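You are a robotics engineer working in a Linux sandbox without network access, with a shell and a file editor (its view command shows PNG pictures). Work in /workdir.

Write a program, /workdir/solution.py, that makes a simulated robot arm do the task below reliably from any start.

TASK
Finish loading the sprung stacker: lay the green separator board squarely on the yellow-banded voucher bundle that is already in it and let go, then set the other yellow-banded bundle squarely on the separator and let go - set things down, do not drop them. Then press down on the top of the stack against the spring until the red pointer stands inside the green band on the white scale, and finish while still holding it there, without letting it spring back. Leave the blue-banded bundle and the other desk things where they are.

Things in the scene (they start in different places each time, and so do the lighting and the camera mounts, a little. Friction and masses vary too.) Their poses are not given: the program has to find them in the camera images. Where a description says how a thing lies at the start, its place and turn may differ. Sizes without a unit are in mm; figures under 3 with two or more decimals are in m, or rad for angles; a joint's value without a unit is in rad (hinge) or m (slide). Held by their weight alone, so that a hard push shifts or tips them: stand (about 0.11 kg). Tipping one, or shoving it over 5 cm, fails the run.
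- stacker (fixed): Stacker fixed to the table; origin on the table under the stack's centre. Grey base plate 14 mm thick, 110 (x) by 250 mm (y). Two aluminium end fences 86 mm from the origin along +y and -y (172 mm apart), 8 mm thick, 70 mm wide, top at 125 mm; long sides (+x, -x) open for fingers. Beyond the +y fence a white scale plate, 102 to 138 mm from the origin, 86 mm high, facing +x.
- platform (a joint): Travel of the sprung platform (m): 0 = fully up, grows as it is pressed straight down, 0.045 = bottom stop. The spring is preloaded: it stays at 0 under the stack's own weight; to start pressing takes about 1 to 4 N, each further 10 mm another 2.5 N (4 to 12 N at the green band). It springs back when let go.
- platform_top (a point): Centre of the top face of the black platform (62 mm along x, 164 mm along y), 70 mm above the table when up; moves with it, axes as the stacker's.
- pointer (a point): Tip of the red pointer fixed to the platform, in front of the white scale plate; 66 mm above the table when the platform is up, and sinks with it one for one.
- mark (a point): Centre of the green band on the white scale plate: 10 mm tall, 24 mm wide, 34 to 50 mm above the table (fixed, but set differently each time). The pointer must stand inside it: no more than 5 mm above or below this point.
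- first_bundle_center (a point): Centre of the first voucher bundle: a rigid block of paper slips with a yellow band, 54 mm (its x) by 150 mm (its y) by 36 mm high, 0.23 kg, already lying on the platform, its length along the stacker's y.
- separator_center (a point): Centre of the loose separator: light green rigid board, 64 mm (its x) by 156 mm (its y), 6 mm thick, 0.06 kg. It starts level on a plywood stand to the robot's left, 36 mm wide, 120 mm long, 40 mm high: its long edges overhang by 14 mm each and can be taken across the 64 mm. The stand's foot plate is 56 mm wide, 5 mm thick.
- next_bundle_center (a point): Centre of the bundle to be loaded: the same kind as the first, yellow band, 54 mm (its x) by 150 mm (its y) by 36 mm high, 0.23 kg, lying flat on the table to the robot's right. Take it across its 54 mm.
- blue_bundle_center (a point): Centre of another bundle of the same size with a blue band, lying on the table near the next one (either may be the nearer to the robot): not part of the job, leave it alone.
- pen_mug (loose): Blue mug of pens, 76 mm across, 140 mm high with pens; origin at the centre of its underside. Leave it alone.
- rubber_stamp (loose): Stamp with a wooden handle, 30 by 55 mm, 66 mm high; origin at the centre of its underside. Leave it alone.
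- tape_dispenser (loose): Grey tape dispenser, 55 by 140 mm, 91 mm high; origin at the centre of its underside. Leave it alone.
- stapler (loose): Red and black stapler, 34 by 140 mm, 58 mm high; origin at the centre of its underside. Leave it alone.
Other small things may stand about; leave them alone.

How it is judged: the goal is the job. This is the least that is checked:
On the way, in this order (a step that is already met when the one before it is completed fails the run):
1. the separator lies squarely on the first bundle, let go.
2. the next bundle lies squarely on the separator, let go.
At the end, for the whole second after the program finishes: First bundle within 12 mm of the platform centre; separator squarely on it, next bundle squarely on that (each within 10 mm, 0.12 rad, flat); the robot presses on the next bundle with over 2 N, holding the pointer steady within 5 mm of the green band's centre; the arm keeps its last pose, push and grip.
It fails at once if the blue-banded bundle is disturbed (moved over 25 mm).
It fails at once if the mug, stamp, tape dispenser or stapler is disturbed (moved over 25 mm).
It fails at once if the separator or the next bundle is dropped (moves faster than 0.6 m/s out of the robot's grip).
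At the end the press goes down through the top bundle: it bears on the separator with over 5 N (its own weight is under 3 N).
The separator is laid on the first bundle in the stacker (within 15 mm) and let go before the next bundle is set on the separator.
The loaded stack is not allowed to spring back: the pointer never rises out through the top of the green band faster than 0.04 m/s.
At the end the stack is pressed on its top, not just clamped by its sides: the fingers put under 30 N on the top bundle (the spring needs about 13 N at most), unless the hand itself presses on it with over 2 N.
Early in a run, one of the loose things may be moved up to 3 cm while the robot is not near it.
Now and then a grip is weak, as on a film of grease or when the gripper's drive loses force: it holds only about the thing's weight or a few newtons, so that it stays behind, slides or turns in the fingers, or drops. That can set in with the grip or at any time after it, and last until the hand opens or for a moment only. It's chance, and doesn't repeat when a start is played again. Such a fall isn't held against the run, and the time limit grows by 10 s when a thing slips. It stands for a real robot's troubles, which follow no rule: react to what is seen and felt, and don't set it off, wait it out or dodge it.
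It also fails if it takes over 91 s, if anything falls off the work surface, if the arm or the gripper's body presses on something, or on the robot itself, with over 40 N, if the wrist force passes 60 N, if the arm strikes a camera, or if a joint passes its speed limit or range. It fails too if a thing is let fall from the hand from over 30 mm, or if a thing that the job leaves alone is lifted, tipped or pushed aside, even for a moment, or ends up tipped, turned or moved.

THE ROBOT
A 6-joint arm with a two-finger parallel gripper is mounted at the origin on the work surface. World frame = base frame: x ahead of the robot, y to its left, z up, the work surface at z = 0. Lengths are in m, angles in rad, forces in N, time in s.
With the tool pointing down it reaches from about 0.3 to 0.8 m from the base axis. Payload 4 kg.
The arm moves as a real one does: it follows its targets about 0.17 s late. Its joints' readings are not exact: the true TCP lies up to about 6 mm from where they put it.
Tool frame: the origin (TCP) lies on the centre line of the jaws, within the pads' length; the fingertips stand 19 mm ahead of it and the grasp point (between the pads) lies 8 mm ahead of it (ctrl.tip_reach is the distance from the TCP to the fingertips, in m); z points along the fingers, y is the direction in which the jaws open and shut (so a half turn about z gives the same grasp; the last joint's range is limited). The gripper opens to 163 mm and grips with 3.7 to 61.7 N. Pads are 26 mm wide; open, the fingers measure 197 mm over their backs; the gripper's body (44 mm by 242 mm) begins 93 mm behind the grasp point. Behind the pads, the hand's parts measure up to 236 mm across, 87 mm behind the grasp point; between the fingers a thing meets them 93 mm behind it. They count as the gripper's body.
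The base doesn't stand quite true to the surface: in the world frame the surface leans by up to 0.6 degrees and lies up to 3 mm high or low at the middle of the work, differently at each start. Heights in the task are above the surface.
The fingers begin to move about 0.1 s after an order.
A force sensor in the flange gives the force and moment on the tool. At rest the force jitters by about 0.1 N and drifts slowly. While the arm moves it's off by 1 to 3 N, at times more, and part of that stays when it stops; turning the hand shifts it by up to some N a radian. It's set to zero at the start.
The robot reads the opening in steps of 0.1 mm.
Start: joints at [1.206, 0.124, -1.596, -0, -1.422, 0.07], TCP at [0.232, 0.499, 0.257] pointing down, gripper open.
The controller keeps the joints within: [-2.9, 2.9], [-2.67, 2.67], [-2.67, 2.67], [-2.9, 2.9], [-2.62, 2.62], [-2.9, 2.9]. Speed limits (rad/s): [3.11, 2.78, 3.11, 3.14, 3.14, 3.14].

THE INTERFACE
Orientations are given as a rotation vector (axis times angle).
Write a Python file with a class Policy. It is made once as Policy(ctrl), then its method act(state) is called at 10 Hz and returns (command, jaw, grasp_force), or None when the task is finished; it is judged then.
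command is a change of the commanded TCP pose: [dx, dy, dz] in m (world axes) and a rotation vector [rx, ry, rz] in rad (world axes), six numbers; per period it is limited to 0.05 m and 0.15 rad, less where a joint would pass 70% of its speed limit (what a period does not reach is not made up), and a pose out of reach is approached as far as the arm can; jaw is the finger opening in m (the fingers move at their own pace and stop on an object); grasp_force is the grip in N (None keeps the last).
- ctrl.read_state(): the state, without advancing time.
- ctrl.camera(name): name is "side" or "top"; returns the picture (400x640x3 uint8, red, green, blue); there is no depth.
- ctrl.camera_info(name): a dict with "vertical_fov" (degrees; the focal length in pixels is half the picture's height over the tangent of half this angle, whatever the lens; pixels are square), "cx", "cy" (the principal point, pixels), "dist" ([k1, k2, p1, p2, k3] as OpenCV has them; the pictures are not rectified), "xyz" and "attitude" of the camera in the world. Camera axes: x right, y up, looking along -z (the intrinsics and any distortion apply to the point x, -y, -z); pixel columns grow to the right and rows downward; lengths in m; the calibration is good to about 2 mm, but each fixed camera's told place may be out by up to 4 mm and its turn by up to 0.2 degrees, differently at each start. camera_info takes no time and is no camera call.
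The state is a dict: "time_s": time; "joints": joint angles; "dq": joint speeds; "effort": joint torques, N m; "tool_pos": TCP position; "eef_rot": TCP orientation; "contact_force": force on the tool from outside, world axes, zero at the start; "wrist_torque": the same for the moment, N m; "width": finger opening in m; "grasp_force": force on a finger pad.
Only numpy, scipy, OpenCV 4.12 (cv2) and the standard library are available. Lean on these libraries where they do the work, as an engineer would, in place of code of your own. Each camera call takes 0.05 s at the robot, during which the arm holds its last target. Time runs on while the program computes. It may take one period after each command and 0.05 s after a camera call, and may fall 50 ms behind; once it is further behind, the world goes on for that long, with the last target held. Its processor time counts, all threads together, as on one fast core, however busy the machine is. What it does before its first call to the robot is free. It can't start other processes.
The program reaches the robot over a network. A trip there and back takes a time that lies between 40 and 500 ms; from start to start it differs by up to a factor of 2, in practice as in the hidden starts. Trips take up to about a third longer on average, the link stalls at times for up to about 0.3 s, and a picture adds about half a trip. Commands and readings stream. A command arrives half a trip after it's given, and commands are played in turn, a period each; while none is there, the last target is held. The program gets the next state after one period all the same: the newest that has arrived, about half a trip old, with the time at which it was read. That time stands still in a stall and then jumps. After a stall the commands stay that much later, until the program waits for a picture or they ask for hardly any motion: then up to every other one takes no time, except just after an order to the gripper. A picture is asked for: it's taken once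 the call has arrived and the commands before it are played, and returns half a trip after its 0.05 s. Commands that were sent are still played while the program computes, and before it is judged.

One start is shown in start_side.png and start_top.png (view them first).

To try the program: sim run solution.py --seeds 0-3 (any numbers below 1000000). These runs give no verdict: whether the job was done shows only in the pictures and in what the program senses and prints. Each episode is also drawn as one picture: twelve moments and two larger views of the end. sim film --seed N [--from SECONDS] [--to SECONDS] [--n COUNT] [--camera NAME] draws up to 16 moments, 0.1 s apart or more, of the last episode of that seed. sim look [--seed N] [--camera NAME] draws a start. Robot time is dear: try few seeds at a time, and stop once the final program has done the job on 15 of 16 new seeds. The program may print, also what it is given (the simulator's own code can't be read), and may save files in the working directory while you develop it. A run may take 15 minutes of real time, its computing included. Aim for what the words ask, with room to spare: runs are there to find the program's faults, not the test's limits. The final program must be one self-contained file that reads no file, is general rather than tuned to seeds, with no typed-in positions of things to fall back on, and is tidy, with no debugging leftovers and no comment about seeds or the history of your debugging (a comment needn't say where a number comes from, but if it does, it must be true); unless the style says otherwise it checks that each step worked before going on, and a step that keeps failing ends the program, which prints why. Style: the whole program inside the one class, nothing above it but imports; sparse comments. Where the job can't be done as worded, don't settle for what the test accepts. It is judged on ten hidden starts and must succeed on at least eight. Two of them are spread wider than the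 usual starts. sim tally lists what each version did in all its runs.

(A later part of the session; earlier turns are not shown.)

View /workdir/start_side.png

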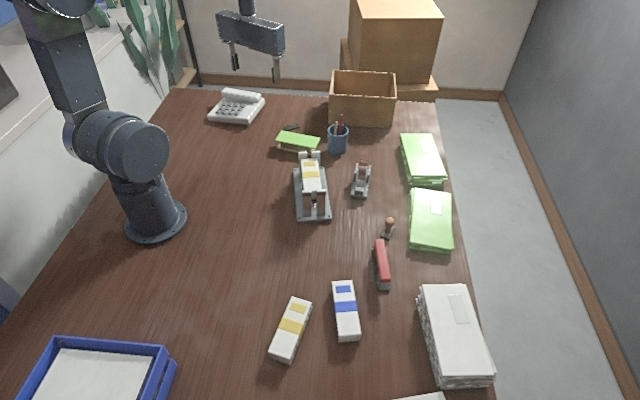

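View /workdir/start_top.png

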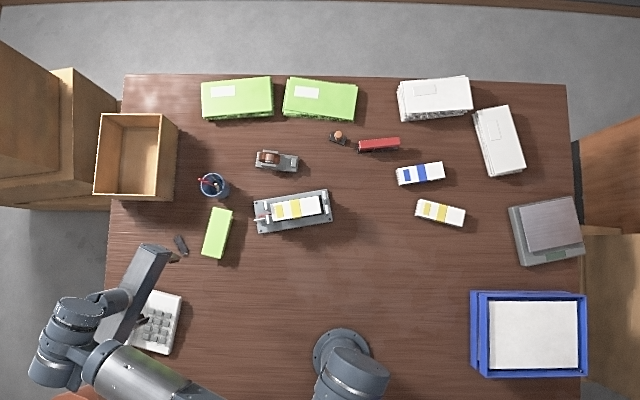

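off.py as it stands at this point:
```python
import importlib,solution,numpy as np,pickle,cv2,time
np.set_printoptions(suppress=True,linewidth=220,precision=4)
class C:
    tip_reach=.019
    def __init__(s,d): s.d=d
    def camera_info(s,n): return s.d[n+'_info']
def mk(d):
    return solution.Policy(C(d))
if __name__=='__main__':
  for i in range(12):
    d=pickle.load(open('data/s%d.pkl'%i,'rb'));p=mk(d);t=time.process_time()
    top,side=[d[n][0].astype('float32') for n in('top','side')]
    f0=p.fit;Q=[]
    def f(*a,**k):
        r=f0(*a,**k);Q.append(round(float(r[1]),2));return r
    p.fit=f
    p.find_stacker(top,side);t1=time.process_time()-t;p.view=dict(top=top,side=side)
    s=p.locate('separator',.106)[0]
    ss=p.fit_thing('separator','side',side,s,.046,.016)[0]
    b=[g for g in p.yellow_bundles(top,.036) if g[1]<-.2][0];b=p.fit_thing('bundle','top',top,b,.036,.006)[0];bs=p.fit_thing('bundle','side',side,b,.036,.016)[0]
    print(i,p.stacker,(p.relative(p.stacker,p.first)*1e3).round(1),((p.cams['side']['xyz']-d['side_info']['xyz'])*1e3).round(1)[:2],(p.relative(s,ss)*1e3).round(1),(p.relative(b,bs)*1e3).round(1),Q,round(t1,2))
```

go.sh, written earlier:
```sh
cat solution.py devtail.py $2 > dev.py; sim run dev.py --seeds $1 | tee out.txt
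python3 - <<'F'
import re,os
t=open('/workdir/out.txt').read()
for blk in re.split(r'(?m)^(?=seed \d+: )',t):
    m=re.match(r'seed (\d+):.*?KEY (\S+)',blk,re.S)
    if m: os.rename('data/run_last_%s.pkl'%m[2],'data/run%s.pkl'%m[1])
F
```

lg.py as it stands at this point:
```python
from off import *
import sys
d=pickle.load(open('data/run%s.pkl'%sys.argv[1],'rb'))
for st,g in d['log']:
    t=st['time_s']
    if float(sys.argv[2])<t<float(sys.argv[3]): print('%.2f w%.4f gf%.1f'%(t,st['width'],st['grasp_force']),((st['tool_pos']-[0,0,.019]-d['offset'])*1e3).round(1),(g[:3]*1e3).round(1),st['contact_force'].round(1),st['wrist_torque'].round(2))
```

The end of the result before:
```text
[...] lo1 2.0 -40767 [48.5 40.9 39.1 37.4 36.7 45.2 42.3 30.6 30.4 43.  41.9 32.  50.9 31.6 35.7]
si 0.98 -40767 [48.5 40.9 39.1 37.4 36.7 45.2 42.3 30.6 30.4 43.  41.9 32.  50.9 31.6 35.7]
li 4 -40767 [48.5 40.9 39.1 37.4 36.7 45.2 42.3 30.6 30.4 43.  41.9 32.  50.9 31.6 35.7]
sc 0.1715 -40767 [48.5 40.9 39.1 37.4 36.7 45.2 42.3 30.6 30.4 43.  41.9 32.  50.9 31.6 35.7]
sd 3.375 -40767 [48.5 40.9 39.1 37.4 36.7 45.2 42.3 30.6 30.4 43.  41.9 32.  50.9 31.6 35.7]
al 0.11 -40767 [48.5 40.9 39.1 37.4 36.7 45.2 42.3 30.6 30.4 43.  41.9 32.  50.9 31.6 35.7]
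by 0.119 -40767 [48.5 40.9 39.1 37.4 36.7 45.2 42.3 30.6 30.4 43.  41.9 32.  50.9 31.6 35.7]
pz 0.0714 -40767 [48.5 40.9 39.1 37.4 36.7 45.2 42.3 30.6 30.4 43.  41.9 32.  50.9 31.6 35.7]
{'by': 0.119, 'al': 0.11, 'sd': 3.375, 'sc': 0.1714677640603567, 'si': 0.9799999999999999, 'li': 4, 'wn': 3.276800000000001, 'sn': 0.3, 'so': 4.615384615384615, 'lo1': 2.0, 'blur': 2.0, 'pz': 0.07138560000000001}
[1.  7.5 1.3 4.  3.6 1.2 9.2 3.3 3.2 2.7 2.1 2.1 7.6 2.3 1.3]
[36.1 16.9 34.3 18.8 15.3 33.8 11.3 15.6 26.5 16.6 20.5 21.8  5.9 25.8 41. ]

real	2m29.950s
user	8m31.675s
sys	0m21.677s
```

```bash
cd /workdir; python3 - <<'E'
from off import *
rows=[]
cm=lambda x:cv2.applyColorMap(np.clip(x,0,255).astype('uint8'),cv2.COLORMAP_JET)
for sd in (0,4,1,7,12,6,3,8,10):
  d=pickle.load(open('data/run%s.pkl'%sd,'rb'));p=mk(d);p.cams=d['cams'];T=[]
  for k,(im,tip,R) in enumerate(d['shots']):
    u,v=np.meshgrid(np.arange(-.03,.03,.0006),np.arange(-.09,.02,.0006))
    n=R[:,1]*np.sign(R[:,1]@(p.cams['side']['xyz']-tip))
    o=p.sample('side',im.astype('float32'),tip+.017*n-u[...,None]*R[:,0]*np.sign(-R[0,0])+v[...,None]*R[:,2])
    F=o[...,1]-o[...,2]+.46*(o[...,1]-o[...,0])
    if k==0:f0=np.median(F[40:150,40:60]);a=np.clip(o[...,::-1]*1.3,0,255).astype('uint8');cv2.putText(a,str(sd),(2,15),0,.6,(0,0,255),2);T.append(a)
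    a=cm(128+(F-f0)*28);cv2.rectangle(a,(28,0),(72,150),(0,0,0));T.append(a)
  while len(T)<16:T.append(a*0)
  rows.append(np.hstack(T))
cv2.imwrite('z.png',np.vstack(rows))
E
```

View /workdir/z.png

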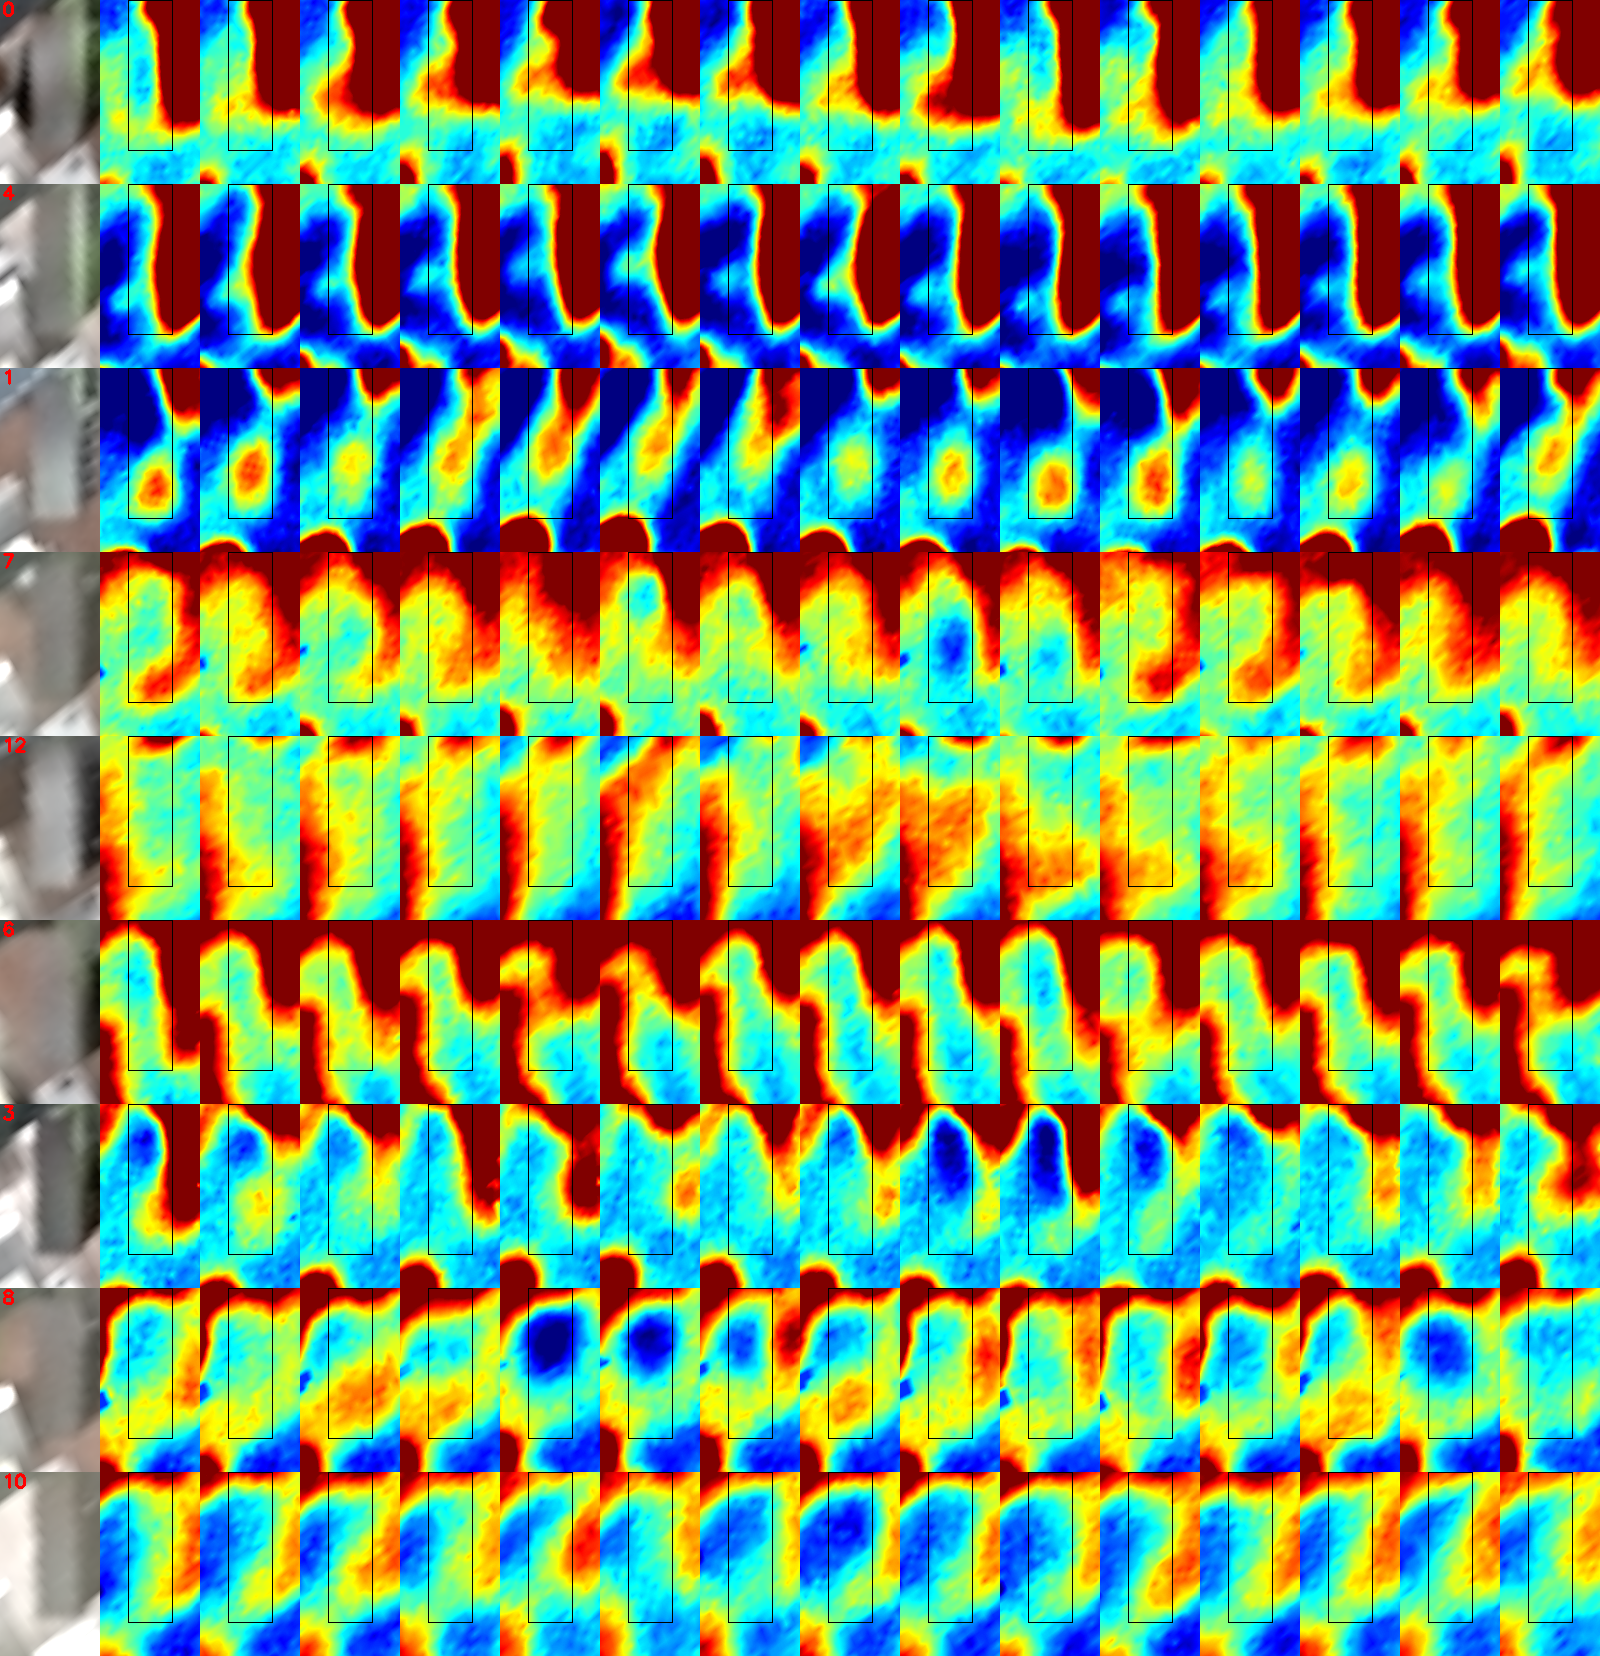

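```bash
cd /workdir; cat solution.py; ls; sim tally
```

```bash
cd /workdir; cat est.py; echo ------; cat tune.py; echo -----; cat scan.py; echo ----; cat devtail.py; cat go.sh; echo ----; cat x_direct.py | tail -80; cat t7.py
```

```text
import cv2
import numpy as np
from scipy.ndimage import gaussian_filter1d
from scipy.optimize import least_squares
from scipy.spatial.transform import Rotation


class Policy:
    """Loads the stacker, then presses the stack down to the green band.

    Things have poses (x, y, yaw) as the top camera sees them, and heights above the table.
    Hand poses are (x, y, z, yaw, lean_x, lean_y) of the point between the fingertips.
    """

    class Failure(Exception):
        pass

    SIZE = {"bundle": (0.054, 0.150, 0.036), "separator": (0.064, 0.156, 0.006)}
    PLATFORM, FENCE, STAND, POINTER = 0.070, 0.125, 0.040, 0.066
    MARK_RANGE = (0.034, 0.050)
    SCALE_X, BAND_Y = -0.013, 0.124
    FINGER = 0.017
    TRAVEL = 0.17
    ATTEMPTS = 4

    def __init__(self, ctrl):
        self.ctrl = ctrl
        self.cams = {}
        for name in ("top", "side"):
            info = ctrl.camera_info(name)
            self.cams[name] = dict(
                xyz=np.array(info["xyz"], float), rot=Rotation.from_rotvec(info["attitude"]).as_matrix(),
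                focal=200 / np.tan(np.radians(info["vertical_fov"]) / 2),
                centre=(info["cx"], info["cy"]), dist=np.array(info["dist"], float))
        self.offset = np.zeros(3)
        self.jaw, self.grip = 0.0, 10.0
        self.script = self.job()

    def act(self, state):
        self.state = state
        try:
            return next(self.script, None)
        except self.Failure as why:
            print("Stopped:", why)
            return None

    # ---- the job

    def job(self):
        self.goal = np.r_[self.tip(), self.heading(), 0, 0]
        self.view = {name: self.picture(name) for name in self.cams}
        self.find_stacker(**self.view)
        yield from self.calibrate()
        mark = yield from self.read_scale()
        yield from self.look()
        yield from self.load("separator", self.PLATFORM + 0.036)
        yield from self.load("bundle", self.PLATFORM + 0.042)
        yield from self.press(self.PLATFORM + 0.078, self.POINTER - mark)

    def calibrate(self):
        """Touches the first bundle and sees where the pads stand on it, to tie the arm to the cameras."""
        height = self.PLATFORM + 0.036
        x, y, _ = self.place(self.first, (0, -0.02, 0))
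        yaw = self.grip_yaw(self.stacker)
        yield from self.move((x, y, self.TRAVEL, yaw), (x, y, height + 0.014, yaw))
        touch = yield from self.feel_down(height - 0.014)
        if touch is None:
            raise self.Failure("the first bundle was not felt where it was seen")
        self.offset[2] += touch - height
        self.goal[2] -= touch - height
        yield from self.pause(2)
        for _ in range(self.ATTEMPTS):
            grey = self.picture("side").mean(-1)
            tip = self.tip()
            pads = [(sign * 0.008, -0.013, z, -sign, 0, 0, 0) for sign in (-1, 1) for z in np.arange(0.004, 0.04, 0.003)]
            pads += [(u, -0.013, 0, 0, 0.7, 0.7, 0) for u in np.linspace(-0.006, 0.006, 12)]
            seen, quality = self.fit("side", [grey], np.array(pads), (*tip[:2], self.stacker[2]), tip[2], 0.016, turn=False)
            if quality > 0.6:
                break
        else:
            raise self.Failure("the pads were not seen on the first bundle")
        shift = tip[:2] - seen[:2]
        self.offset[:2] += shift
        self.goal[:2] -= shift

    def load(self, kind, seat):
        """Brings a thing onto the stack, whose top is at the height seat, until it is seen to lie squarely."""
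        for attempt in range(self.ATTEMPTS + 1):
            pose, base = self.locate(kind, seat)
            if base == seat and self.is_square(pose):
                self.below = pose
                return
            if attempt == self.ATTEMPTS:
                break
            if (yield from self.pick(kind, pose, base)):
                yield from self.set_down(kind, seat)
            yield from self.look()
        raise self.Failure(f"the {kind} could not be laid squarely on the stack")

    def is_square(self, pose):
        dx, dy, turn = self.relative(self.below, pose)
        return np.hypot(dx, dy) < 0.0065 and abs(turn) < 0.07

    def look(self):
        """Draws the hand back out of the cameras' view of the work and takes pictures."""
        yield from self.move(self.at_height(self.goal, max(self.goal[2], self.TRAVEL + 0.01))[:4], (0.30, 0.0, 0.22, -0.3))
        self.view = {name: self.picture(name) for name in self.cams}

    def pick(self, kind, pose, base):
        width, _, thick = self.SIZE[kind]
        top = base + thick
        depth, lean = self.grip_plan(kind, pose, base)
        hand = np.r_[pose[:2], self.TRAVEL, self.grip_yaw(pose), lean]
        self.jaw = opening = width + 2 * self.finger_room(pose, width, top)
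        yield from self.move(hand, self.at_height(hand, top + 0.009))
        on_table = top - depth < 0
        touch = yield from self.feel_down(top - depth, force=4.0, clear_below=-1 if on_table else top - 0.008)
        if touch is not None and not (on_table and touch < 0.004):
            print(f"A finger met something beside the {kind}.")
            return False
        for _ in range(self.ATTEMPTS):
            self.jaw, self.grip = 0.0, 30.0
            yield from self.until(lambda: self.state["grasp_force"] > 20 or self.state["width"] < width - 0.008, 9)
            yield from self.pause(1)
            if self.state["grasp_force"] > 20 and abs(self.state["width"] - width) < 0.005:
                self.held = dict(under=base - self.tip()[2], turn=pose[2] - hand[3])
                return True
            print(f"The grip on the {kind} is not firm.")
            yield from self.open(opening)
        return False

    def holding(self):
        return self.state["width"] > 0.03

    def open(self, opening):
        self.jaw = opening
        yield from self.pause(2)
        if not (yield from self.until(lambda: self.state["width"] > opening - 0.004, 20)):
            raise self.Failure("the fingers do not open")

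    def set_down(self, kind, seat):
        width, _, thick = self.SIZE[kind]
        under, target = self.held["under"], self.target()
        lift = self.at_height(self.goal, self.FENCE + 0.033 - under)
        hand = np.r_[target[:2], lift[2], self.grip_yaw(target)]
        yield from self.move(lift, hand, self.at_height(hand, lift[2] - 0.01), speed=0.3, go_on=self.holding)
        image = self.picture("side")
        if not self.holding():
            print(f"The {kind} slipped out of the hand.")
            return

        # The side camera confuses "lower" with "nearer", so its word on where the thing sits in the
        # fingers counts only in part, and a large shift towards it means that the thing has slid down.
        guess = np.r_[self.tip()[:2], hand[3] + self.held["turn"]]
        seen, quality = self.fit_thing(kind, "side", image, guess, self.tip()[2] + under + thick, 0.024)
        shift = self.relative(target, seen) - self.relative(target, guess)
        sag = max(0.0, -shift[1]) if quality > 0.45 else 0.0
        if quality > 0.6 and sag < 0.008:
            trust = (0.5, 0.7 if kind == "separator" else 0.3, 0)
            hand[:2] = self.place(target, -np.clip(shift * trust, -0.005, 0.005))[:2]
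        yield from self.move(self.at_height(hand, self.FENCE + 0.005 - under + sag))
        touch = yield from self.feel_down(seat - under - 0.007, force=1.8, speed=0.016)
        if touch is None:
            print(f"The stack was not felt under the {kind}.")
        yield from self.open(width + 0.018)

    def target(self):
        """Where the next layer goes: on the layer below, drawn a little towards the middle of the fences."""
        dx, dy, turn = self.relative(self.stacker, self.below)
        return np.r_[self.place(self.stacker, (dx, 0.6 * dy, 0))[:2], self.stacker[2] + turn / 2]

    def press(self, height, travel):
        x, y, _ = self.below
        yaw = self.grip_yaw(self.below)
        self.jaw, self.grip = 0.0, 5.0
        yield from self.move((x, y, height + 0.04, yaw), (x, y, height + 0.008, yaw))
        free = yield from self.mean_force()
        touch = yield from self.feel_down(height - 0.008, force=1.5, back_off=False)
        if touch is None or touch > height + 0.005:
            raise self.Failure("the top of the stack was not felt at its height")
        yield from self.move((x, y, height - travel + 0.002, yaw), speed=0.025, go_on=lambda: self.force() - free < 25)
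        yield from self.move((x, y, height - travel, yaw), speed=0.01)
        push = (yield from self.mean_force()) - free
        if not 2.5 < push < 22 or abs(self.tip()[2] - height + travel) > 0.002:
            raise self.Failure(f"the stack does not give like the spring ({push:.1f} N)")
        print(f"Holding the stack {1000 * travel:.1f} mm down with {push:.1f} N.")

    # ---- reading the scale

    def read_scale(self):
        """The scale faces away from both cameras, so the side camera views it in a finger's metal back."""
        poses = self.mirror_plan()
        if not poses:
            print("No room to view the scale: aiming for the middle of the band's range.")
            return np.mean(self.MARK_RANGE)
        above = self.FENCE + 0.025
        yield from self.move(self.at_height(self.goal, above), self.at_height(poses[0], above)[:4], poses[0], speed=0.25)
        self.shots, deadline = [], self.state["time_s"] + 17
        for pose in poses:
            yield from self.move(pose, settle=False)
            yield from self.pause(2)
            image = np.mean([self.picture("side") for _ in range(3)], 0)
            self.shots.append((image, self.tip(), Rotation.from_rotvec(self.state["eef_rot"]).as_matrix()))
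            if self.state["time_s"] > deadline:
                break
        return np.mean(self.MARK_RANGE)

    def mirror_plan(self):
        """Mirror poses clear of the desk things; leaning more only as the hand's low end rises over 98 mm."""
        plan, where = self.plan_view(self.view["top"], 0.0)
        taken = self.clutter(plan) & ~self.stacker_shadow(where)
        paper = plan[..., 1] > plan[..., 0] + 4
        mug = self.mug_points()
        for lowest, obstacles in ((0.030, taken), (0.048, taken & ~cv2.dilate(paper.astype(np.uint8), np.ones((9, 9))).astype(bool))):
            heights = np.linspace(lowest, max(0.048, lowest + 0.006), 5)
            for y in (0.128, 0.118, 0.138, 0.110):
                poses = [self.mirror_pose(y, min(0.04 + 6.5 * height, 0.35), aim, height)
                         for aim, order in ((0.120, -1), (0.114, 1), (0.126, -1)) for height in heights[::order]]
                if all(self.mirror_fits(pose, where[obstacles], mug) for pose in poses[5::2]):
                    return poses
        return []

    def mirror_fits(self, hand, obstacles, mug):
        frame = (hand[0], hand[1], hand[3])
        x, y, _ = self.local(frame, np.c_[obstacles, np.zeros(len(obstacles))]).T
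        near_fingers = (abs(x) < 0.018) & (y > -0.022) & (y < 0.029)
        x, y, _ = self.local(frame, mug).T
        return near_fingers.sum() < 4 and not np.any((abs(x) < 0.045) & (y > -0.11) & (y < 0.175))

    def stacker_shadow(self, where):
        """Which table points the stacker hides from the top camera."""
        eye = self.cams["top"]["xyz"]
        hidden = np.zeros(where.shape[:2], bool)
        for half_x, y0, y1, height in ((0.064, -0.114, 0.154, 0.007), (0.044, -0.103, 0.103, 0.07), (0.044, -0.103, 0.103, self.FENCE)):
            points = where + (eye[:2] - where) * height / eye[2]
            x, y, _ = np.moveaxis(self.local(self.stacker, np.dstack([points, np.zeros(hidden.shape)])), -1, 0)
            hidden |= (abs(x) < half_x) & (y > y0) & (y < y1)
        return hidden

    def mirror_pose(self, y, lean, aim, height):
        eye = self.local(self.stacker, self.cams["side"]["xyz"])
        x = 0.047 + (0.035 - eye[0]) / (0.09 - eye[1]) * (y - 0.09)
        spots = np.array([(x, y, z) for z in np.arange(0.04, 0.13, 0.0005)])
        normals = self.unit(self.unit(eye - spots) + self.unit((self.SCALE_X, aim, np.mean(self.MARK_RANGE)) - spots))
        best = np.argmin(abs(normals[:, 2] - np.sin(lean)))
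        normal = normals[best]
        along = self.unit(normal * normal[2] - (0, 0, 1))
        tip = spots[best] + along * (height - spots[best, 2]) / along[2] - self.FINGER * normal
        yaw = np.arctan2(normal[0], -normal[1]) + self.stacker[2]
        hand = np.r_[self.place(self.stacker, tip), yaw, -lean * np.cos(yaw), -lean * np.sin(yaw)]
        return hand if lean < 0.02 or self.stretch(hand) < 0.85 else self.mirror_pose(y, lean - 0.015, aim, height)

    # ---- finding things

    def find_stacker(self, top, side):
        height = self.PLATFORM + 0.036
        fences = np.vstack([self.outline(0.027, 0.008, (0.0215 * i, 0.09 * j, self.FENCE - height), 0.002)
                            for i in (-1, 1) for j in (-1, 1)])
        found = []
        for guess in self.yellow_bundles(top, height):
            first, _ = self.fit_thing("bundle", "top", top, guess, height, 0.006)
            stacker, quality = self.fit("top", [top.mean(-1)], fences, first, height, 0.012)
            found.append((quality, stacker, first))
        if not found or max(f[0] for f in found) < 0.45:
            raise self.Failure("the stacker was not found")
        _, self.stacker, self.first = max(found, key=lambda f: f[0])
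        self.below = self.first

        # Shift the side camera so that it agrees with the top camera at the stacker.
        marks = self.model("bundle")
        turn = (0, 0, self.first[2] - self.stacker[2])
        marks[:, :3] = self.place(self.relative(self.stacker, self.first), marks[:, :3])
        marks[:, 3:6] = self.place(turn, marks[:, 3:6])
        seen, quality = self.fit("side", self.channels("bundle", side), np.vstack([fences, marks]),
                                 self.stacker, height, 0.018, turn=False)
        if quality < 0.35:
            raise self.Failure("the side camera does not see the stacker")
        self.cams["side"]["xyz"][:2] -= seen[:2] - self.stacker[:2]

    def locate(self, kind, seat):
        """The thing's pose and the height of what it lies on, which the side camera helps to tell."""
        top, thick = self.view["top"], self.SIZE[kind][2]
        search = self.yellow_bundles if kind == "bundle" else self.green_boards
        usual, other = (0.0, self.STAND) if kind == "bundle" else (self.STAND, 0.0)
        found = []
        for base, bonus in ((seat, 0.3), ((seat + self.FENCE) / 2, 0), (self.FENCE, 0), (usual, 0.2), (other, 0)):
            for guess in search(top, base + thick):
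                on_stack = np.all(abs(self.relative(self.stacker, guess)[:2]) < (0.05, 0.08))
                if on_stack != (base >= seat):
                    continue
                pose, quality = self.fit_thing(kind, "top", top, guess, base + thick, 0.006)
                if quality > 0.5:
                    seen, support = self.fit_thing(kind, "side", self.view["side"], pose, base + thick, 0.004)
< truncated lines 294-313 >
..."
        plan, where = self.plan_view(image, height)
        r, g, b = cv2.split(plan)
        spots = self.blobs((np.minimum(r, g) - b > 0.15 * g + 5) & (r > g - 10) & (g > 0.84 * r) & (g > 100), where)
        spots = [(len(s), s.mean(0)) for s in spots if len(s) < 800]
        return [np.r_[p, np.arctan2(p[0] - q[0], q[1] - p[1])] for n, p in spots for m, q in spots
                if n > 1.25 * m and 0.042 < np.linalg.norm(p - q) < 0.058]

    def green_boards(self, image, height):
        plan, where = self.plan_view(image, height)
        r, g, b = cv2.split(plan)
        boards = []
        for spot in self.blobs((g - r > 8) & (g - b > 28) & (g > 90), where):
            centre, size, angle = cv2.minAreaRect(spot.astype(np.float32))
            if 0.048 < min(size) < 0.082 and 0.135 < max(size) < 0.178:
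                boards.append(np.r_[centre, np.radians(angle) + (np.pi / 2 if size[0] > size[1] else 0)])
        return boards

    @staticmethod
    def clutter(plan):
        """Which pixels of a plan view are not the brown table, lit or in shadow."""
        r, g, b = cv2.split(cv2.GaussianBlur(plan, (0, 0), 1))
        brown, bright = (r - b) / (r + g + b + 1), (r + g + b) / 3
        brown /= np.median(brown)
        bright /= cv2.medianBlur(bright.astype(np.uint8), 101)
        mask = (brown < 0.4) | (g > r) | (g < 0.62 * r) | (bright > 1.45) | ((bright < 0.7) & (brown < 0.82))
        return cv2.morphologyEx(mask.astype(np.uint8), cv2.MORPH_OPEN, np.ones((3, 3))).astype(bool)

    def mug_points(self):
        plan, where = self.plan_view(self.view["top"], 0.1)
        blue = where[(plan[..., 2] > plan[..., 0] + 18) & (where[..., 1] > self.stacker[1])]
        return np.c_[blue, np.zeros(len(blue))]

    def finger_room(self, pose, width, top):
        """The gap to leave between each finger and the thing: half of what its neighbours allow."""
        if top > self.PLATFORM:
            return 0.011
        plan, where = self.plan_view(self.view["top"], top)
        others = where[self.clutter(plan)]
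        x, y, _ = abs(self.local(pose, np.c_[others, np.zeros(len(others))])).T
        gaps = x[(y < 0.02) & (x > width / 2 + 0.018)] - width / 2
        return np.clip((gaps.min(initial=1) - self.FINGER) / 2, 0.006, 0.012)

    def grip_plan(self, kind, pose, base):
        """How far below the thing's top the fingertips go, and the lean that lifts the hand's body off the mug."""
        if kind == "bundle":
            fences = self.place(self.stacker, [(x, y, 0) for x in (-0.035, 0, 0.035) for y in (-0.09, 0.09)])
            crowded = base < self.PLATFORM and np.any(np.all(abs(self.local(pose, fences)) < (0.135, 0.04, 1), 1))
            return (0.009 if crowded else 0.023), (0, 0)
        if base > self.PLATFORM:
            return 0.0055, (0, 0)
        x, y, _ = self.local(pose, self.mug_points()).T
        under_body = x[(abs(x) < 0.14) & (abs(y) < 0.04)]
        if len(under_body) < 4:
            return 0.013, (0, 0)
        return 0.008, self.place((0, 0, pose[2]), (0, -0.07 * np.sign(under_body.mean()), 0))[:2]

    # ---- fitting outlines to pictures

    @staticmethod
    def outline(width, length, centre=(0, 0, 0), step=0.004, channel=0):
        """Edge points of a level rectangle: position, outward direction, and the channel it is bright in."""
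        rows = []
        for sign in (-1, 1):
            rows += [(sign * width / 2, t, 0, sign, 0, 0, channel)
                     for t in np.linspace(-1, 1, int(length / step) - 1) * (length / 2 - step)]
            rows += [(t, sign * length / 2, 0, 0, sign, 0, channel)
                     for t in np.linspace(-1, 1, int(width / step) - 1) * (width / 2 - step)]
        return np.array(rows) + (*centre, 0, 0, 0, 0)

    def model(self, kind):
        edges = self.outline(*self.SIZE[kind][:2])
        if kind == "separator":
            return edges
        band = self.outline(0.046, 0.030, step=0.003, channel=1)
        return np.vstack([edges, band[band[:, 3] == 0], self.outline(0.037, 0.022, (0, 0.05, 0), 0.003, 1)])

    @staticmethod
    def channels(kind, image):
        r, g, b = cv2.split(image)
        return [(r + g + b) / 3, r + g - 2 * b] if kind == "bundle" else [g]

    def fit_thing(self, kind, cam, image, guess, height, reach):
        return self.fit(cam, self.channels(kind, image), self.model(kind), guess, height, reach)

    def fit(self, cam, channels, edges, guess, height, reach, turn=True):
        """The pose that lays a model's edges on the picture's, and the share of edge points that agree."""
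        points, out = edges[:, :3] + (0, 0, height), edges[:, 3:6]
        image = np.dstack(channels)

        def across(pose, shifts):
            values = self.sample(cam, image, self.place(pose, points[:, None] + shifts))
            return values.reshape(len(edges), -1, len(channels))[np.arange(len(edges)), :, edges[:, 6].astype(int)]

        steps = np.arange(-reach, reach + 1e-6, 0.002)
        grid = np.array([(x, y, 0) for x in steps for y in steps])
        tries = []
        for angle in (-0.06, 0, 0.06) if turn else (0,):
            pose = np.add(guess, (0, 0, angle))
            contrast = across(pose, grid - 0.002 * out[:, None]) - across(pose, grid + 0.002 * out[:, None])
            score = np.tanh(contrast / 40).mean(0)
            tries.append((score.max(), np.r_[self.place(pose, grid[score.argmax()])[:2], pose[2]]))
        pose = max(tries, key=lambda t: t[0])[1]

        lever = (points[:, 0] * out[:, 1] - points[:, 1] * out[:, 0]) * turn
        jacobian = np.c_[out[:, :2] / (out ** 2).sum(1, keepdims=True), 10 * lever, np.ones(len(edges))]
        span = np.arange(-0.005, 0.00501, 0.0004)
        for _ in range(3):
            slope = -gaussian_filter1d(across(pose, span[:, None] * out[:, None]), 4, order=1, mode="nearest")
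            peak, strength = slope.argmax(1), slope.max(1)
            valid = (peak > 1) & (peak < len(span) - 2) & (strength > 0.4)
            weight = valid * np.minimum(strength / 1.5, 1)
            miss = 1000 * span[peak]
            step = least_squares(lambda s: np.r_[weight * (jacobian @ s - miss), s * (0.1, 0.1, 0.1, 1)], np.zeros(4), loss="cauchy").x
            pose = np.r_[self.place(pose, (step[0] / 1000, step[1] / 1000, 0))[:2], pose[2] + step[2] / 100]
        return pose, np.mean(valid & (abs(jacobian @ step - miss) < 1.8))

    # ---- cameras and frames

    def picture(self, name):
        image = self.ctrl.camera(name).astype(np.float32)
        self.state = self.ctrl.read_state()
        return image

    def project(self, name, points):
        cam = self.cams[name]
        local = (np.asarray(points) - cam["xyz"]) @ cam["rot"]
        x, y = -local[..., 0] / local[..., 2], local[..., 1] / local[..., 2]
        k1, k2, p1, p2, k3 = cam["dist"]
        r2 = x * x + y * y
        radial = 1 + r2 * (k1 + r2 * (k2 + r2 * k3))
        u = x * radial + 2 * p1 * x * y + p2 * (r2 + 2 * x * x)
        v = y * radial + 2 * p2 * x * y + p1 * (r2 + 2 * y * y)
        return np.stack([u, v], -1) * cam["focal"] + cam["centre"]

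    def sample(self, name, image, points):
        pixels = self.project(name, points).astype(np.float32)
        return cv2.remap(image, pixels, None, cv2.INTER_LINEAR, borderMode=cv2.BORDER_REPLICATE)

    @staticmethod
    def place(pose, points):
        c, s = np.cos(pose[2]), np.sin(pose[2])
        return np.asarray(points, float) @ np.array([[c, s, 0], [-s, c, 0], [0, 0, 1]]) + (pose[0], pose[1], 0)

    def local(self, pose, points):
        return self.place((0, 0, -pose[2]), np.asarray(points) - (pose[0], pose[1], 0))

    def relative(self, frame, pose):
        turn = (pose[2] - frame[2] + np.pi / 2) % np.pi - np.pi / 2
        return np.r_[self.local(frame, (pose[0], pose[1], 0))[:2], turn]

    @staticmethod
    def unit(vectors):
        return vectors / np.linalg.norm(vectors, axis=-1, keepdims=True)

    # ---- the arm

    def tip(self):
        reach = Rotation.from_rotvec(self.state["eef_rot"]).apply((0, 0, self.ctrl.tip_reach))
        return self.state["tool_pos"] + reach - self.offset

    def heading(self):
        axis = Rotation.from_rotvec(self.state["eef_rot"]).apply((1, 0, 0))
        return np.arctan2(axis[1], axis[0])

    def force(self):
        return self.state["contact_force"][2]

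    @staticmethod
    def grip_yaw(pose):
        """Of the two hand yaws that close across a thing, the one that keeps the last joint in range."""
        middle = np.arctan2(pose[1], pose[0]) - 1.15
        return middle + (pose[2] - middle) % np.pi - np.pi / 2

    @staticmethod
    def attitude(hand):
        return Rotation.from_rotvec((hand[4], hand[5], 0)) * Rotation.from_euler("xz", (np.pi, hand[3]))

    def stretch(self, hand):
        """Distance from the shoulder to the wrist, 0.87 at full stretch (lengths fitted to joint readings)."""
        wrist = hand[:3] - self.attitude(hand).apply((0, 0, 0.3235 + self.ctrl.tip_reach))
        return np.linalg.norm(wrist - (0, 0, 0.297))

    @staticmethod
    def at_height(hand, height):
        return np.r_[hand[:2], height, hand[3:]]

    def step(self, change):
        old, new = self.attitude(self.goal), self.attitude(self.goal + change)
        self.goal = self.goal + change
        reach = (0, 0, self.ctrl.tip_reach)
        shift = change[:3] - new.apply(reach) + old.apply(reach)
        return np.r_[shift, (new * old.inv()).as_rotvec()], self.jaw, self.grip

    def pause(self, periods):
        for _ in range(periods):
            yield self.step(np.zeros(6))

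    def until(self, condition, periods):
        for _ in range(periods):
            if condition():
                return True
            yield from self.pause(1)
        return False

    def move(self, *waypoints, speed=0.38, settle=True, go_on=lambda: True):
        """Goes through the waypoints, blending at the corners; stops early when go_on turns false."""
        changes, start = np.zeros((0, 6)), self.goal
        for waypoint in waypoints:
            leg = np.r_[waypoint, np.zeros(6 - len(waypoint))] - start
            start = start + leg
            if self.stretch(start) > 0.86:
                raise self.Failure("a target is out of reach")
            cruise = 10 * max(np.linalg.norm(leg[:3]) / speed, np.linalg.norm(leg[3:]) / 1.3)
            if cruise < 1e-3:
                continue
            ramp = int(np.clip(np.sqrt(4 * cruise), 1, 4))
            profile = np.convolve(np.ones(max(int(np.ceil(cruise)), ramp)), np.ones(ramp))
            overlap = min(ramp - 1, 2, len(changes))
            begin = len(changes) - overlap
            changes = np.vstack([changes, np.zeros((len(profile) - overlap, 6))])
            changes[begin:] += np.outer(profile / profile.sum(), leg)
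        for change in changes:
            if not go_on():
                break
            yield self.step(change)
        if settle:
            yield from self.settle()

    def settle(self):
        """Waits for the arm to come to rest, then takes up what it fell short by."""
        for _ in range(3):
            yield from self.pause(3)
            yield from self.until(lambda: abs(self.state["dq"]).max() < 0.02 and np.linalg.norm(self.tip() - self.goal[:3]) < 0.003, 10)
            wanted, self.goal = self.goal, np.r_[self.tip(), self.goal[3:]]
            if np.linalg.norm(wanted[:3] - self.goal[:3]) < 0.003:
                self.goal[:2] = wanted[:2]
                return
            yield from self.move(wanted, speed=0.1, settle=False)
        raise self.Failure("the arm does not reach its target")

    def mean_force(self, periods=3):
        readings = []
        for _ in range(periods):
            readings.append(self.force())
            yield from self.pause(1)
        return np.mean(readings)

    def feel_down(self, lowest, force=2.0, speed=0.012, clear_below=-1.0, back_off=True):
        """Lowers the hand until it touches; returns the fingertips' height at the touch, or None."""
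        free = yield from self.mean_force(2)
        last, waited = self.tip()[2], 0
        for _ in range(int(20 * (last - lowest) / speed) + 20):
            height = self.tip()[2]
            if self.force() - free > force:
                touch = (height + last) / 2
                if back_off:
                    yield self.step(np.array([0, 0, touch + 0.002 - self.goal[2], 0, 0, 0]))
                    yield from self.pause(2)
                return touch
            last = height
            pace = 0.035 if self.goal[2] < clear_below else speed
            floor = max(lowest, height - 0.48 * pace)
            waited += self.goal[2] < lowest + 1e-6
            if waited > 4:
                return None
            yield self.step(np.array([0, 0, -np.clip(self.goal[2] - floor, 0, pace / 10), 0, 0, 0]))
        raise self.Failure("the hand does not come down")
data
dev.py
devtail.py
dshow.py
est.py
exp1.py
exp2.py
exp3.py
exp4.py
exp5.py
exp6.py
fisher.py
fshow.py
go.sh
head.txt
head2.txt
inhand.py
kin.py
lg.py
map.py
mir.py
mshow.py
nshow.py
off.py
out.txt
pics
pool.py
probe.py
salv.py
scan.py
show.py
solution.py
start_side.png
start_top.png
t1.py
t2.py
t3.py
t5.py
t6.py
t7.py
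t8.py
tune.py
vis.py
x_direct.py
x_raster.py
z.png
z2.png
versions 1-3: 13 runs
version 4, exp2.py: 1 runs, on seeds 5; peak wrist force 2 N, highest fall 0 mm, largest shift of a thing to be left alone 0 mm
version 5, exp3.py: 1 runs, on seeds 5; peak wrist force 2 N, highest fall 0 mm, largest shift of a thing to be left alone 0 mm
version 6, exp4.py: 1 runs, on seeds 10; peak wrist force 16 N, highest fall 0 mm, largest shift of a thing to be left alone 0 mm
version 7, exp5.py: 1 runs, on seeds 5; peak wrist force 20 N, highest fall 0 mm, largest shift of a thing to be left alone 0 mm
version 8, exp6.py: 1 runs, on seeds 5; peak wrist force 40 N, highest fall 0 mm, largest shift of a thing to be left alone 0 mm
version 9, dev.py: 1 runs, on seeds 2; peak wrist force 12 N, highest fall 0 mm, largest shift of a thing to be left alone 0 mm
version 10, dev.py: 3 runs, on seeds 1,3,8; peak wrist force 12 N, highest fall 0 mm, largest shift of a thing to be left alone 0 mm
version 11, dev.py: 3 runs, on seeds 2,5,11; peak wrist force 18 N, highest fall 0 mm, largest shift of a thing to be left alone 0 mm
version 12, dev.py: 2 runs, on seeds 3,5; peak wrist force 7 N, highest fall 0 mm, largest shift of a thing to be left alone 0 mm
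version 13, dev.py: 4 runs, on seeds 2,4,6,11; peak wrist force 9 N, highest fall 0 mm, largest shift of a thing to be left alone 1 mm
version 14, dev.py: 4 runs, on seeds 1,3-5; peak wrist force 10 N, highest fall 6 mm, largest shift of a thing to be left alone 0 mm
version 15, dev.py: 8 runs, on seeds 0,7-10,12-14; peak wrist force 9 N, highest fall 0 mm, largest shift of a thing to be left alone 0 mm
The program as it stands hasn't run.
```

```text
from off import *
import sys
from scipy.linalg import cholesky,solve_triangular
un=lambda v:v/np.linalg.norm(v,axis=-1,keepdims=True)
ZS=np.arange(.020,.0621,.002)
LD=[]
def seen(P,n,eye,Q,face,al):
    l=Q[None]-P[:,None];r2=(l*l).sum(-1);l=l/np.sqrt(r2)[...,None];v=un(eye-P)[:,None]
    c=un(l+v)@n
    return al*al/np.pi/(c*c*(al*al-1)+1)**2/(4*(v@n))*np.maximum(-l@face,0)*(l@n>0)/r2
def grid(x,y,z): return np.stack(np.meshgrid(x,y,z,indexing='ij'),-1).reshape(-1,3)
def prep(d,al=.16,by=.122,so=6.,si=.5,li=5.,sc=2.,half=.0115,vtop=.075,sd=0.01,sel=None,mix=1.,wn=1.3,sn=.3,lo1=2.,pz=.066,px_=-.003,kb=.46,blur=2.,w2=1.):
  p=mk(d);p.cams=d['cams'];S=d['stacker'];eye=p.local(S,p.cams['side']['xyz']);out=[]
  for im,tip,R in (d['shots'] if sel is None else d['shots'][sel]):
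    im=im.astype('float32');t=p.local(S,tip);R=p.place((0,0,-S[2]),R.T).T
    n=R[:,1]*np.sign(R[:,1]@(eye-t));o=t+.017*n
    corners=np.array([o+u*R[:,0]-v*R[:,2] for u,v in((-.013,0),(.013,0),(.013,.1),(-.013,.1))])
    uv=p.project('side',p.place(S,corners));H=cv2.getPerspectiveTransform(uv.astype('float32'),np.float32([(-.013,0),(.013,0),(.013,.1),(-.013,.1)]))
    lo=uv.min(0).astype(int)-9;hi=uv.max(0).astype(int)+10
    px=np.stack(np.meshgrid(np.arange(lo[0],hi[0]),np.arange(lo[1],hi[1])),-1);sh=px.shape[:2];px=px.reshape(-1,2)
    u,v=cv2.perspectiveTransform(px[None].astype('float32'),H)[0].T
    P=o+u[:,None]*R[:,0]-v[:,None]*R[:,2]
    ray=un(eye-P);k=(.095-v)/(ray@-R[:,2]);hit=(P+k[:,None]*ray-t)@R
    kf=(.09-P[:,1])/ray[:,1];fh=P+kf[:,None]*ray
    ins=(abs(u)<half)&(v>.002)&(v<vtop)&((abs(hit[:,0])>.026)|(abs(hit[:,1])>.125))&((fh[:,0]>.037)|(fh[:,2]>.131))
    dist=cv2.distanceTransform((~ins).reshape(sh).astype('uint8'),cv2.DIST_L2,5).ravel()
    lat=dist<8;ob=dist<3.1;c=im[px[:,1],px[:,0]];ob&=c.max(1)<250
    q=px[lat];i=ins[lat];D=((q[:,None]-q[None])**2).sum(-1)
    B=np.exp(-D[ob[lat]]/2/blur**2);B/=B.sum(1,keepdims=True)
    K=np.outer(i,i)*(si**2*np.exp(-D/2/li**2)+sc**2)+np.outer(~i,~i)*(so**2*(.5*np.exp(-D/2/lo1**2)+w2*np.exp(-D/72.)))+np.eye(len(q))*wn**2+25
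    L=cholesky(B@K@B.T+sn**2*np.eye(len(B)),lower=True);LD.append(2*np.log(np.diag(L)).sum())
    Pi=P[ins];X=np.array([1.,0,0]);Z=np.array([0,0,1.])
    zz=np.arange(.016,.086,.002)
    w=seen(Pi,n,eye,grid([-.013],by+np.array([-.009,-.003,.003,.009]),zz),X,al).reshape(len(Pi),4,-1).sum(1)*.006*.002
    band=np.stack([w[:,abs(zz-z)<.0051].sum(1) for z in ZS],1)
    ptr=seen(Pi,n,eye,grid([px_],np.arange(.097,.126,.005),[pz]),un(X+.5*Z),al).sum(1)*.005*.006
    base=seen(Pi,n,eye,grid(np.arange(-.01,.05,.008),np.arange(.098,.145,.008),[.014]),Z,al).sum(1)*64e-6
    G=np.exp(-D[np.ix_(i,i)]/2/sd**2);G/=G.sum(1,keepdims=True);G=mix*G+(1-mix)*np.eye(len(G))
    T=B[:,i]@G@np.c_[band,ptr,base,w.sum(1),np.ones(len(Pi)),(v[ins]-.04)/.04]
    c=c[ob];F=c[:,1]-c[:,2]+kb*(c[:,1]-c[:,0])
    out.append((solve_triangular(L,np.c_[T,c[:,0]-c[:,2],B@(im[q[:,1],q[:,0]].mean(1)),F],lower=True)))
  return out
def like(out,rho=.3,sr=.15,sb=4.,sp=3.,ss=.3,sbr=.1,sl_=.02,sa=15.,a0=20.):
    M=np.vstack(out);nz=len(ZS);ptr,base,pl,one,sl,br,lum,F=M[:,nz:].T;res=[]
    for k in range(nz):
        A=np.c_[M[:,k]-rho*ptr,ptr,base,pl,one,sl,br,lum];pr=np.array([1/sa,1/(sr*15),1/sb,1/sp,1/5,1/ss,1/sbr,1/sl_])
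        Fk=F-a0*A[:,0];N=A.T@A+np.diag(pr**2);x=np.linalg.solve(N,A.T@Fk);c=((A@x-Fk)**2).sum()+((pr*x)**2).sum()+np.linalg.slogdet(N)[1]-2*np.log(pr).sum();x[0]+=a0;res.append((c,*x))
    res=np.array(res);return res,len(F)
def summ(out,**k):
    res,n=like(out,**k);c=res[:,0]-res[:,0].min();c[res[:,1]<0]=99;w=np.exp(-c/2);w/=w.sum();m=w@ZS
    return m*1e3,np.sqrt(w@(ZS-m)**2)*1e3,res[c.argmin(),1:],res[:,0].min()/n
if __name__=='__main__':
  np.set_printoptions(precision=2)
  for sd in sys.argv[1:]:
    d=pickle.load(open('data/run%s.pkl'%sd,'rb'));t=time.process_time();o=prep(d);t=time.process_time()-t
    m,s,x,c=summ(o);print('%4s %.1f +-%.1f chi %.2f'%(sd,m,s,c),x,'halves',np.array([summ(h)[0] for h in(o[:6],o[6:],o[::2],o[1::2])]).round(1),round(t,2))
------
from est import *
from multiprocessing import Pool
np.set_printoptions(precision=1)
N='0,1,2,3,4,5,6,7,8,9,10,11,12,13,14'.split(',');D=[pickle.load(open('data/run%s.pkl'%s,'rb')) for s in N]
for d in D: d.pop('pics');d.pop('log')
def g(a):
    i,k=a;LD.clear();o=prep(D[i],**k);c=like(o)[0][:,0];m=summ(o)
    return c.min()-2*np.log(np.exp(-(c-c.min())/2).sum())+sum(LD),m[0],m[1],m[2][0]
if __name__=='__main__':
  P=Pool(4)
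  def f(k): return np.array(P.map(g,[(i,k) for i in range(len(D))]))
  k=dict(by=.119,al=.11,sd=2.5,sc=1.,si=.7,li=4,wn=.8,sn=.3,so=6.,lo1=2.,blur=2.,pz=.066)
  best=f(k);print(best[:,0].sum(),best[:,1])
  for rnd in range(2):
    for n,st in dict(sn=1.1,wn=1.6,so=1.3,lo1=1.3,si=1.4,li=1.3,sc=1.8,sd=1.35,al=1.3,by=1.025,pz=1.04).items():
      for s in(st,1/st):
        moved=False
        while True:
          k2=dict(k);k2[n]*=s;r=f(k2)
          if r[:,0].sum()<best[:,0].sum()-1:k,best,moved=k2,r,True
          else:break
        if moved:break
      print(n,round(k[n],4),round(best[:,0].sum()),best[:,1],flush=True)
  print(k);print(best[:,2]);print(best[:,3])
-----
from est import *
from multiprocessing import Pool
np.set_printoptions(precision=1)
N=sys.argv[1].split(',');D=[pickle.load(open('data/run%s.pkl'%s,'rb')) for s in N]
def f(k):
    LD.clear();O=[prep(d,**k) for d in D]
    return k,round(sum(like(o)[0][:,0].min() for o in O)+sum(LD),1),np.array([summ(o)[0] for o in O]),np.array([summ(o)[2][0] for o in O]),np.array([summ(o[1::2])[0]-summ(o[::2])[0] for o in O])
if __name__=='__main__':
  with Pool(4) as P:
    for r in P.map(f,eval(sys.argv[2])): print(*r)
----

import pickle
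Base=Policy
class Policy(Base):
    def __init__(s,ctrl):
        s.rec=dict(pics=[],log=[],fits=[],side_info=ctrl.camera_info('side'),top_info=ctrl.camera_info('top'))
        s.scanning=False
        Base.__init__(s,ctrl)
        for n in ('calibrate','read_scale','look','pick','set_down','press','feel_down'): s.wrap(n)
    def wrap(s,n):
        f=getattr(s,n)
        def g(*a,**k):
            s.scanning=n=='read_scale'
            r=yield from f(*a,**k)
            s.scanning=False
            print('%.1f %s -> %s'%(s.state['time_s'],n,np.round(float(r),4) if r is not None else None), (s.offset*1e3).round(1) if n=='calibrate' else '')
            return r
        setattr(s,n,g)
    def picture(s,n):
        im=Base.picture(s,n); s.rec['pics'].append((n,None if s.scanning else im.astype('uint8'),s.state,s.offset.copy())); return im
    def fit(s,cam,ch,e,guess,h,*a,**k):
        r=Base.fit(s,cam,ch,e,guess,h,*a,**k)
        s.rec['fits'].append((len(s.rec['pics']),cam,e,np.array(guess),h,r,s.cams[cam]['xyz'].copy()))
        if len(s.rec['pics'])>2: print('   fit',cam,round(h,3),(s.relative(guess,r[0])*1e3).round(1),round(r[1],2))
        return r
    def is_square(s,p):
        print('   SQUARE',(s.relative(s.below,p)*1e3).round(1)); return Base.is_square(s,p)
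    def act(s,st):
        s.rec['log'].append((st,getattr(s,'goal',None)))
        r=None
        try: r=Base.act(s,st)
        finally:
          if r is None:
            for k in('stacker','first','cams','offset','shots'): s.rec[k]=getattr(s,k,None)
            s.rec["shots"]=[(a.astype("float16"),*b) for a,*b in s.rec["shots"] or []]
            pickle.dump(s.rec,open('data/run_last_%.4f.pkl'%(s.rec['top_info']['xyz'][0]+10*s.rec['top_info']['xyz'][1]),'wb'))
            print('KEY %.4f'%(s.rec['top_info']['xyz'][0]+10*s.rec['top_info']['xyz'][1]))
        return r
cat solution.py devtail.py $2 > dev.py; sim run dev.py --seeds $1 | tee out.txt
python3 - <<'F'
import re,os
t=open('/workdir/out.txt').read()
for blk in re.split(r'(?m)^(?=seed \d+: )',t):
    m=re.match(r'seed (\d+):.*?KEY (\S+)',blk,re.S)
    if m: os.rename('data/run_last_%s.pkl'%m[2],'data/run%s.pkl'%m[1])
F
----

Dev=Policy
class Policy(Dev):
    def job(self):
        self.goal = np.r_[self.tip(), self.heading(), 0, 0]
        top, side = self.picture("top"), self.picture("side")
        self.find_stacker(top, side)
        yield from self.calibrate()
        yaw=self.grip_yaw(self.stacker)
        x,y,_=self.place(self.stacker,(-0.012,0.04,0))
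        lean=self.place((0,0,self.stacker[2]),(-0.0,-0.0,0))[:2]
        self.jaw=0.0
        x,y,_=self.place(self.stacker,(-0.02,-0.01,0))
        yield from self.move((x,y,0.112,yaw+np.pi/2))
        yield from self.move((x,y,0.063,yaw+np.pi/2),speed=0.03)
        self.rec['direct']=[self.picture('side') for i in range(8)]
        yield from self.move((x,y,0.108,yaw+np.pi/2),speed=0.03)
        yield from self.read_scale(top)
from off import *
import sys
T=[]
cm=lambda x:cv2.applyColorMap(np.clip(x,0,255).astype('uint8'),cv2.COLORMAP_JET)
for sd in sys.argv[1:]:
    d=pickle.load(open('data/run%s.pkl'%sd,'rb'));p=mk(d);p.cams=d['cams'];S=d['stacker']
    im=np.mean(d['direct'],0);u,v=p.project('side',p.place(S,[-.013,.125,.055])).round().astype(int)
    c=im[v-14:v+14,u-8:u+8];F=c[...,1]-c[...,2]+.46*(c[...,1]-c[...,0])
    zs=[cv2.resize(x,None,fx=22,fy=22,interpolation=cv2.INTER_NEAREST) for x in (c[...,::-1].astype('uint8'),cm(100+F*10))]
    for z in zs:
      for pts in([[-.013,.102,.014],[-.013,.138,.014],[-.013,.138,.086],[-.013,.102,.086]],[[-.013,.108,.037],[-.013,.132,.037],[-.013,.132,.047],[-.013,.108,.047]]):
        q=((p.project('side',p.place(S,pts))-[u-8,v-14]+.5)*22).astype(np.int32);cv2.polylines(z,[q],True,(255,0,255),1)
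    T.append(np.vstack(zs))
cv2.imwrite('z2.png',np.hstack(T))
```

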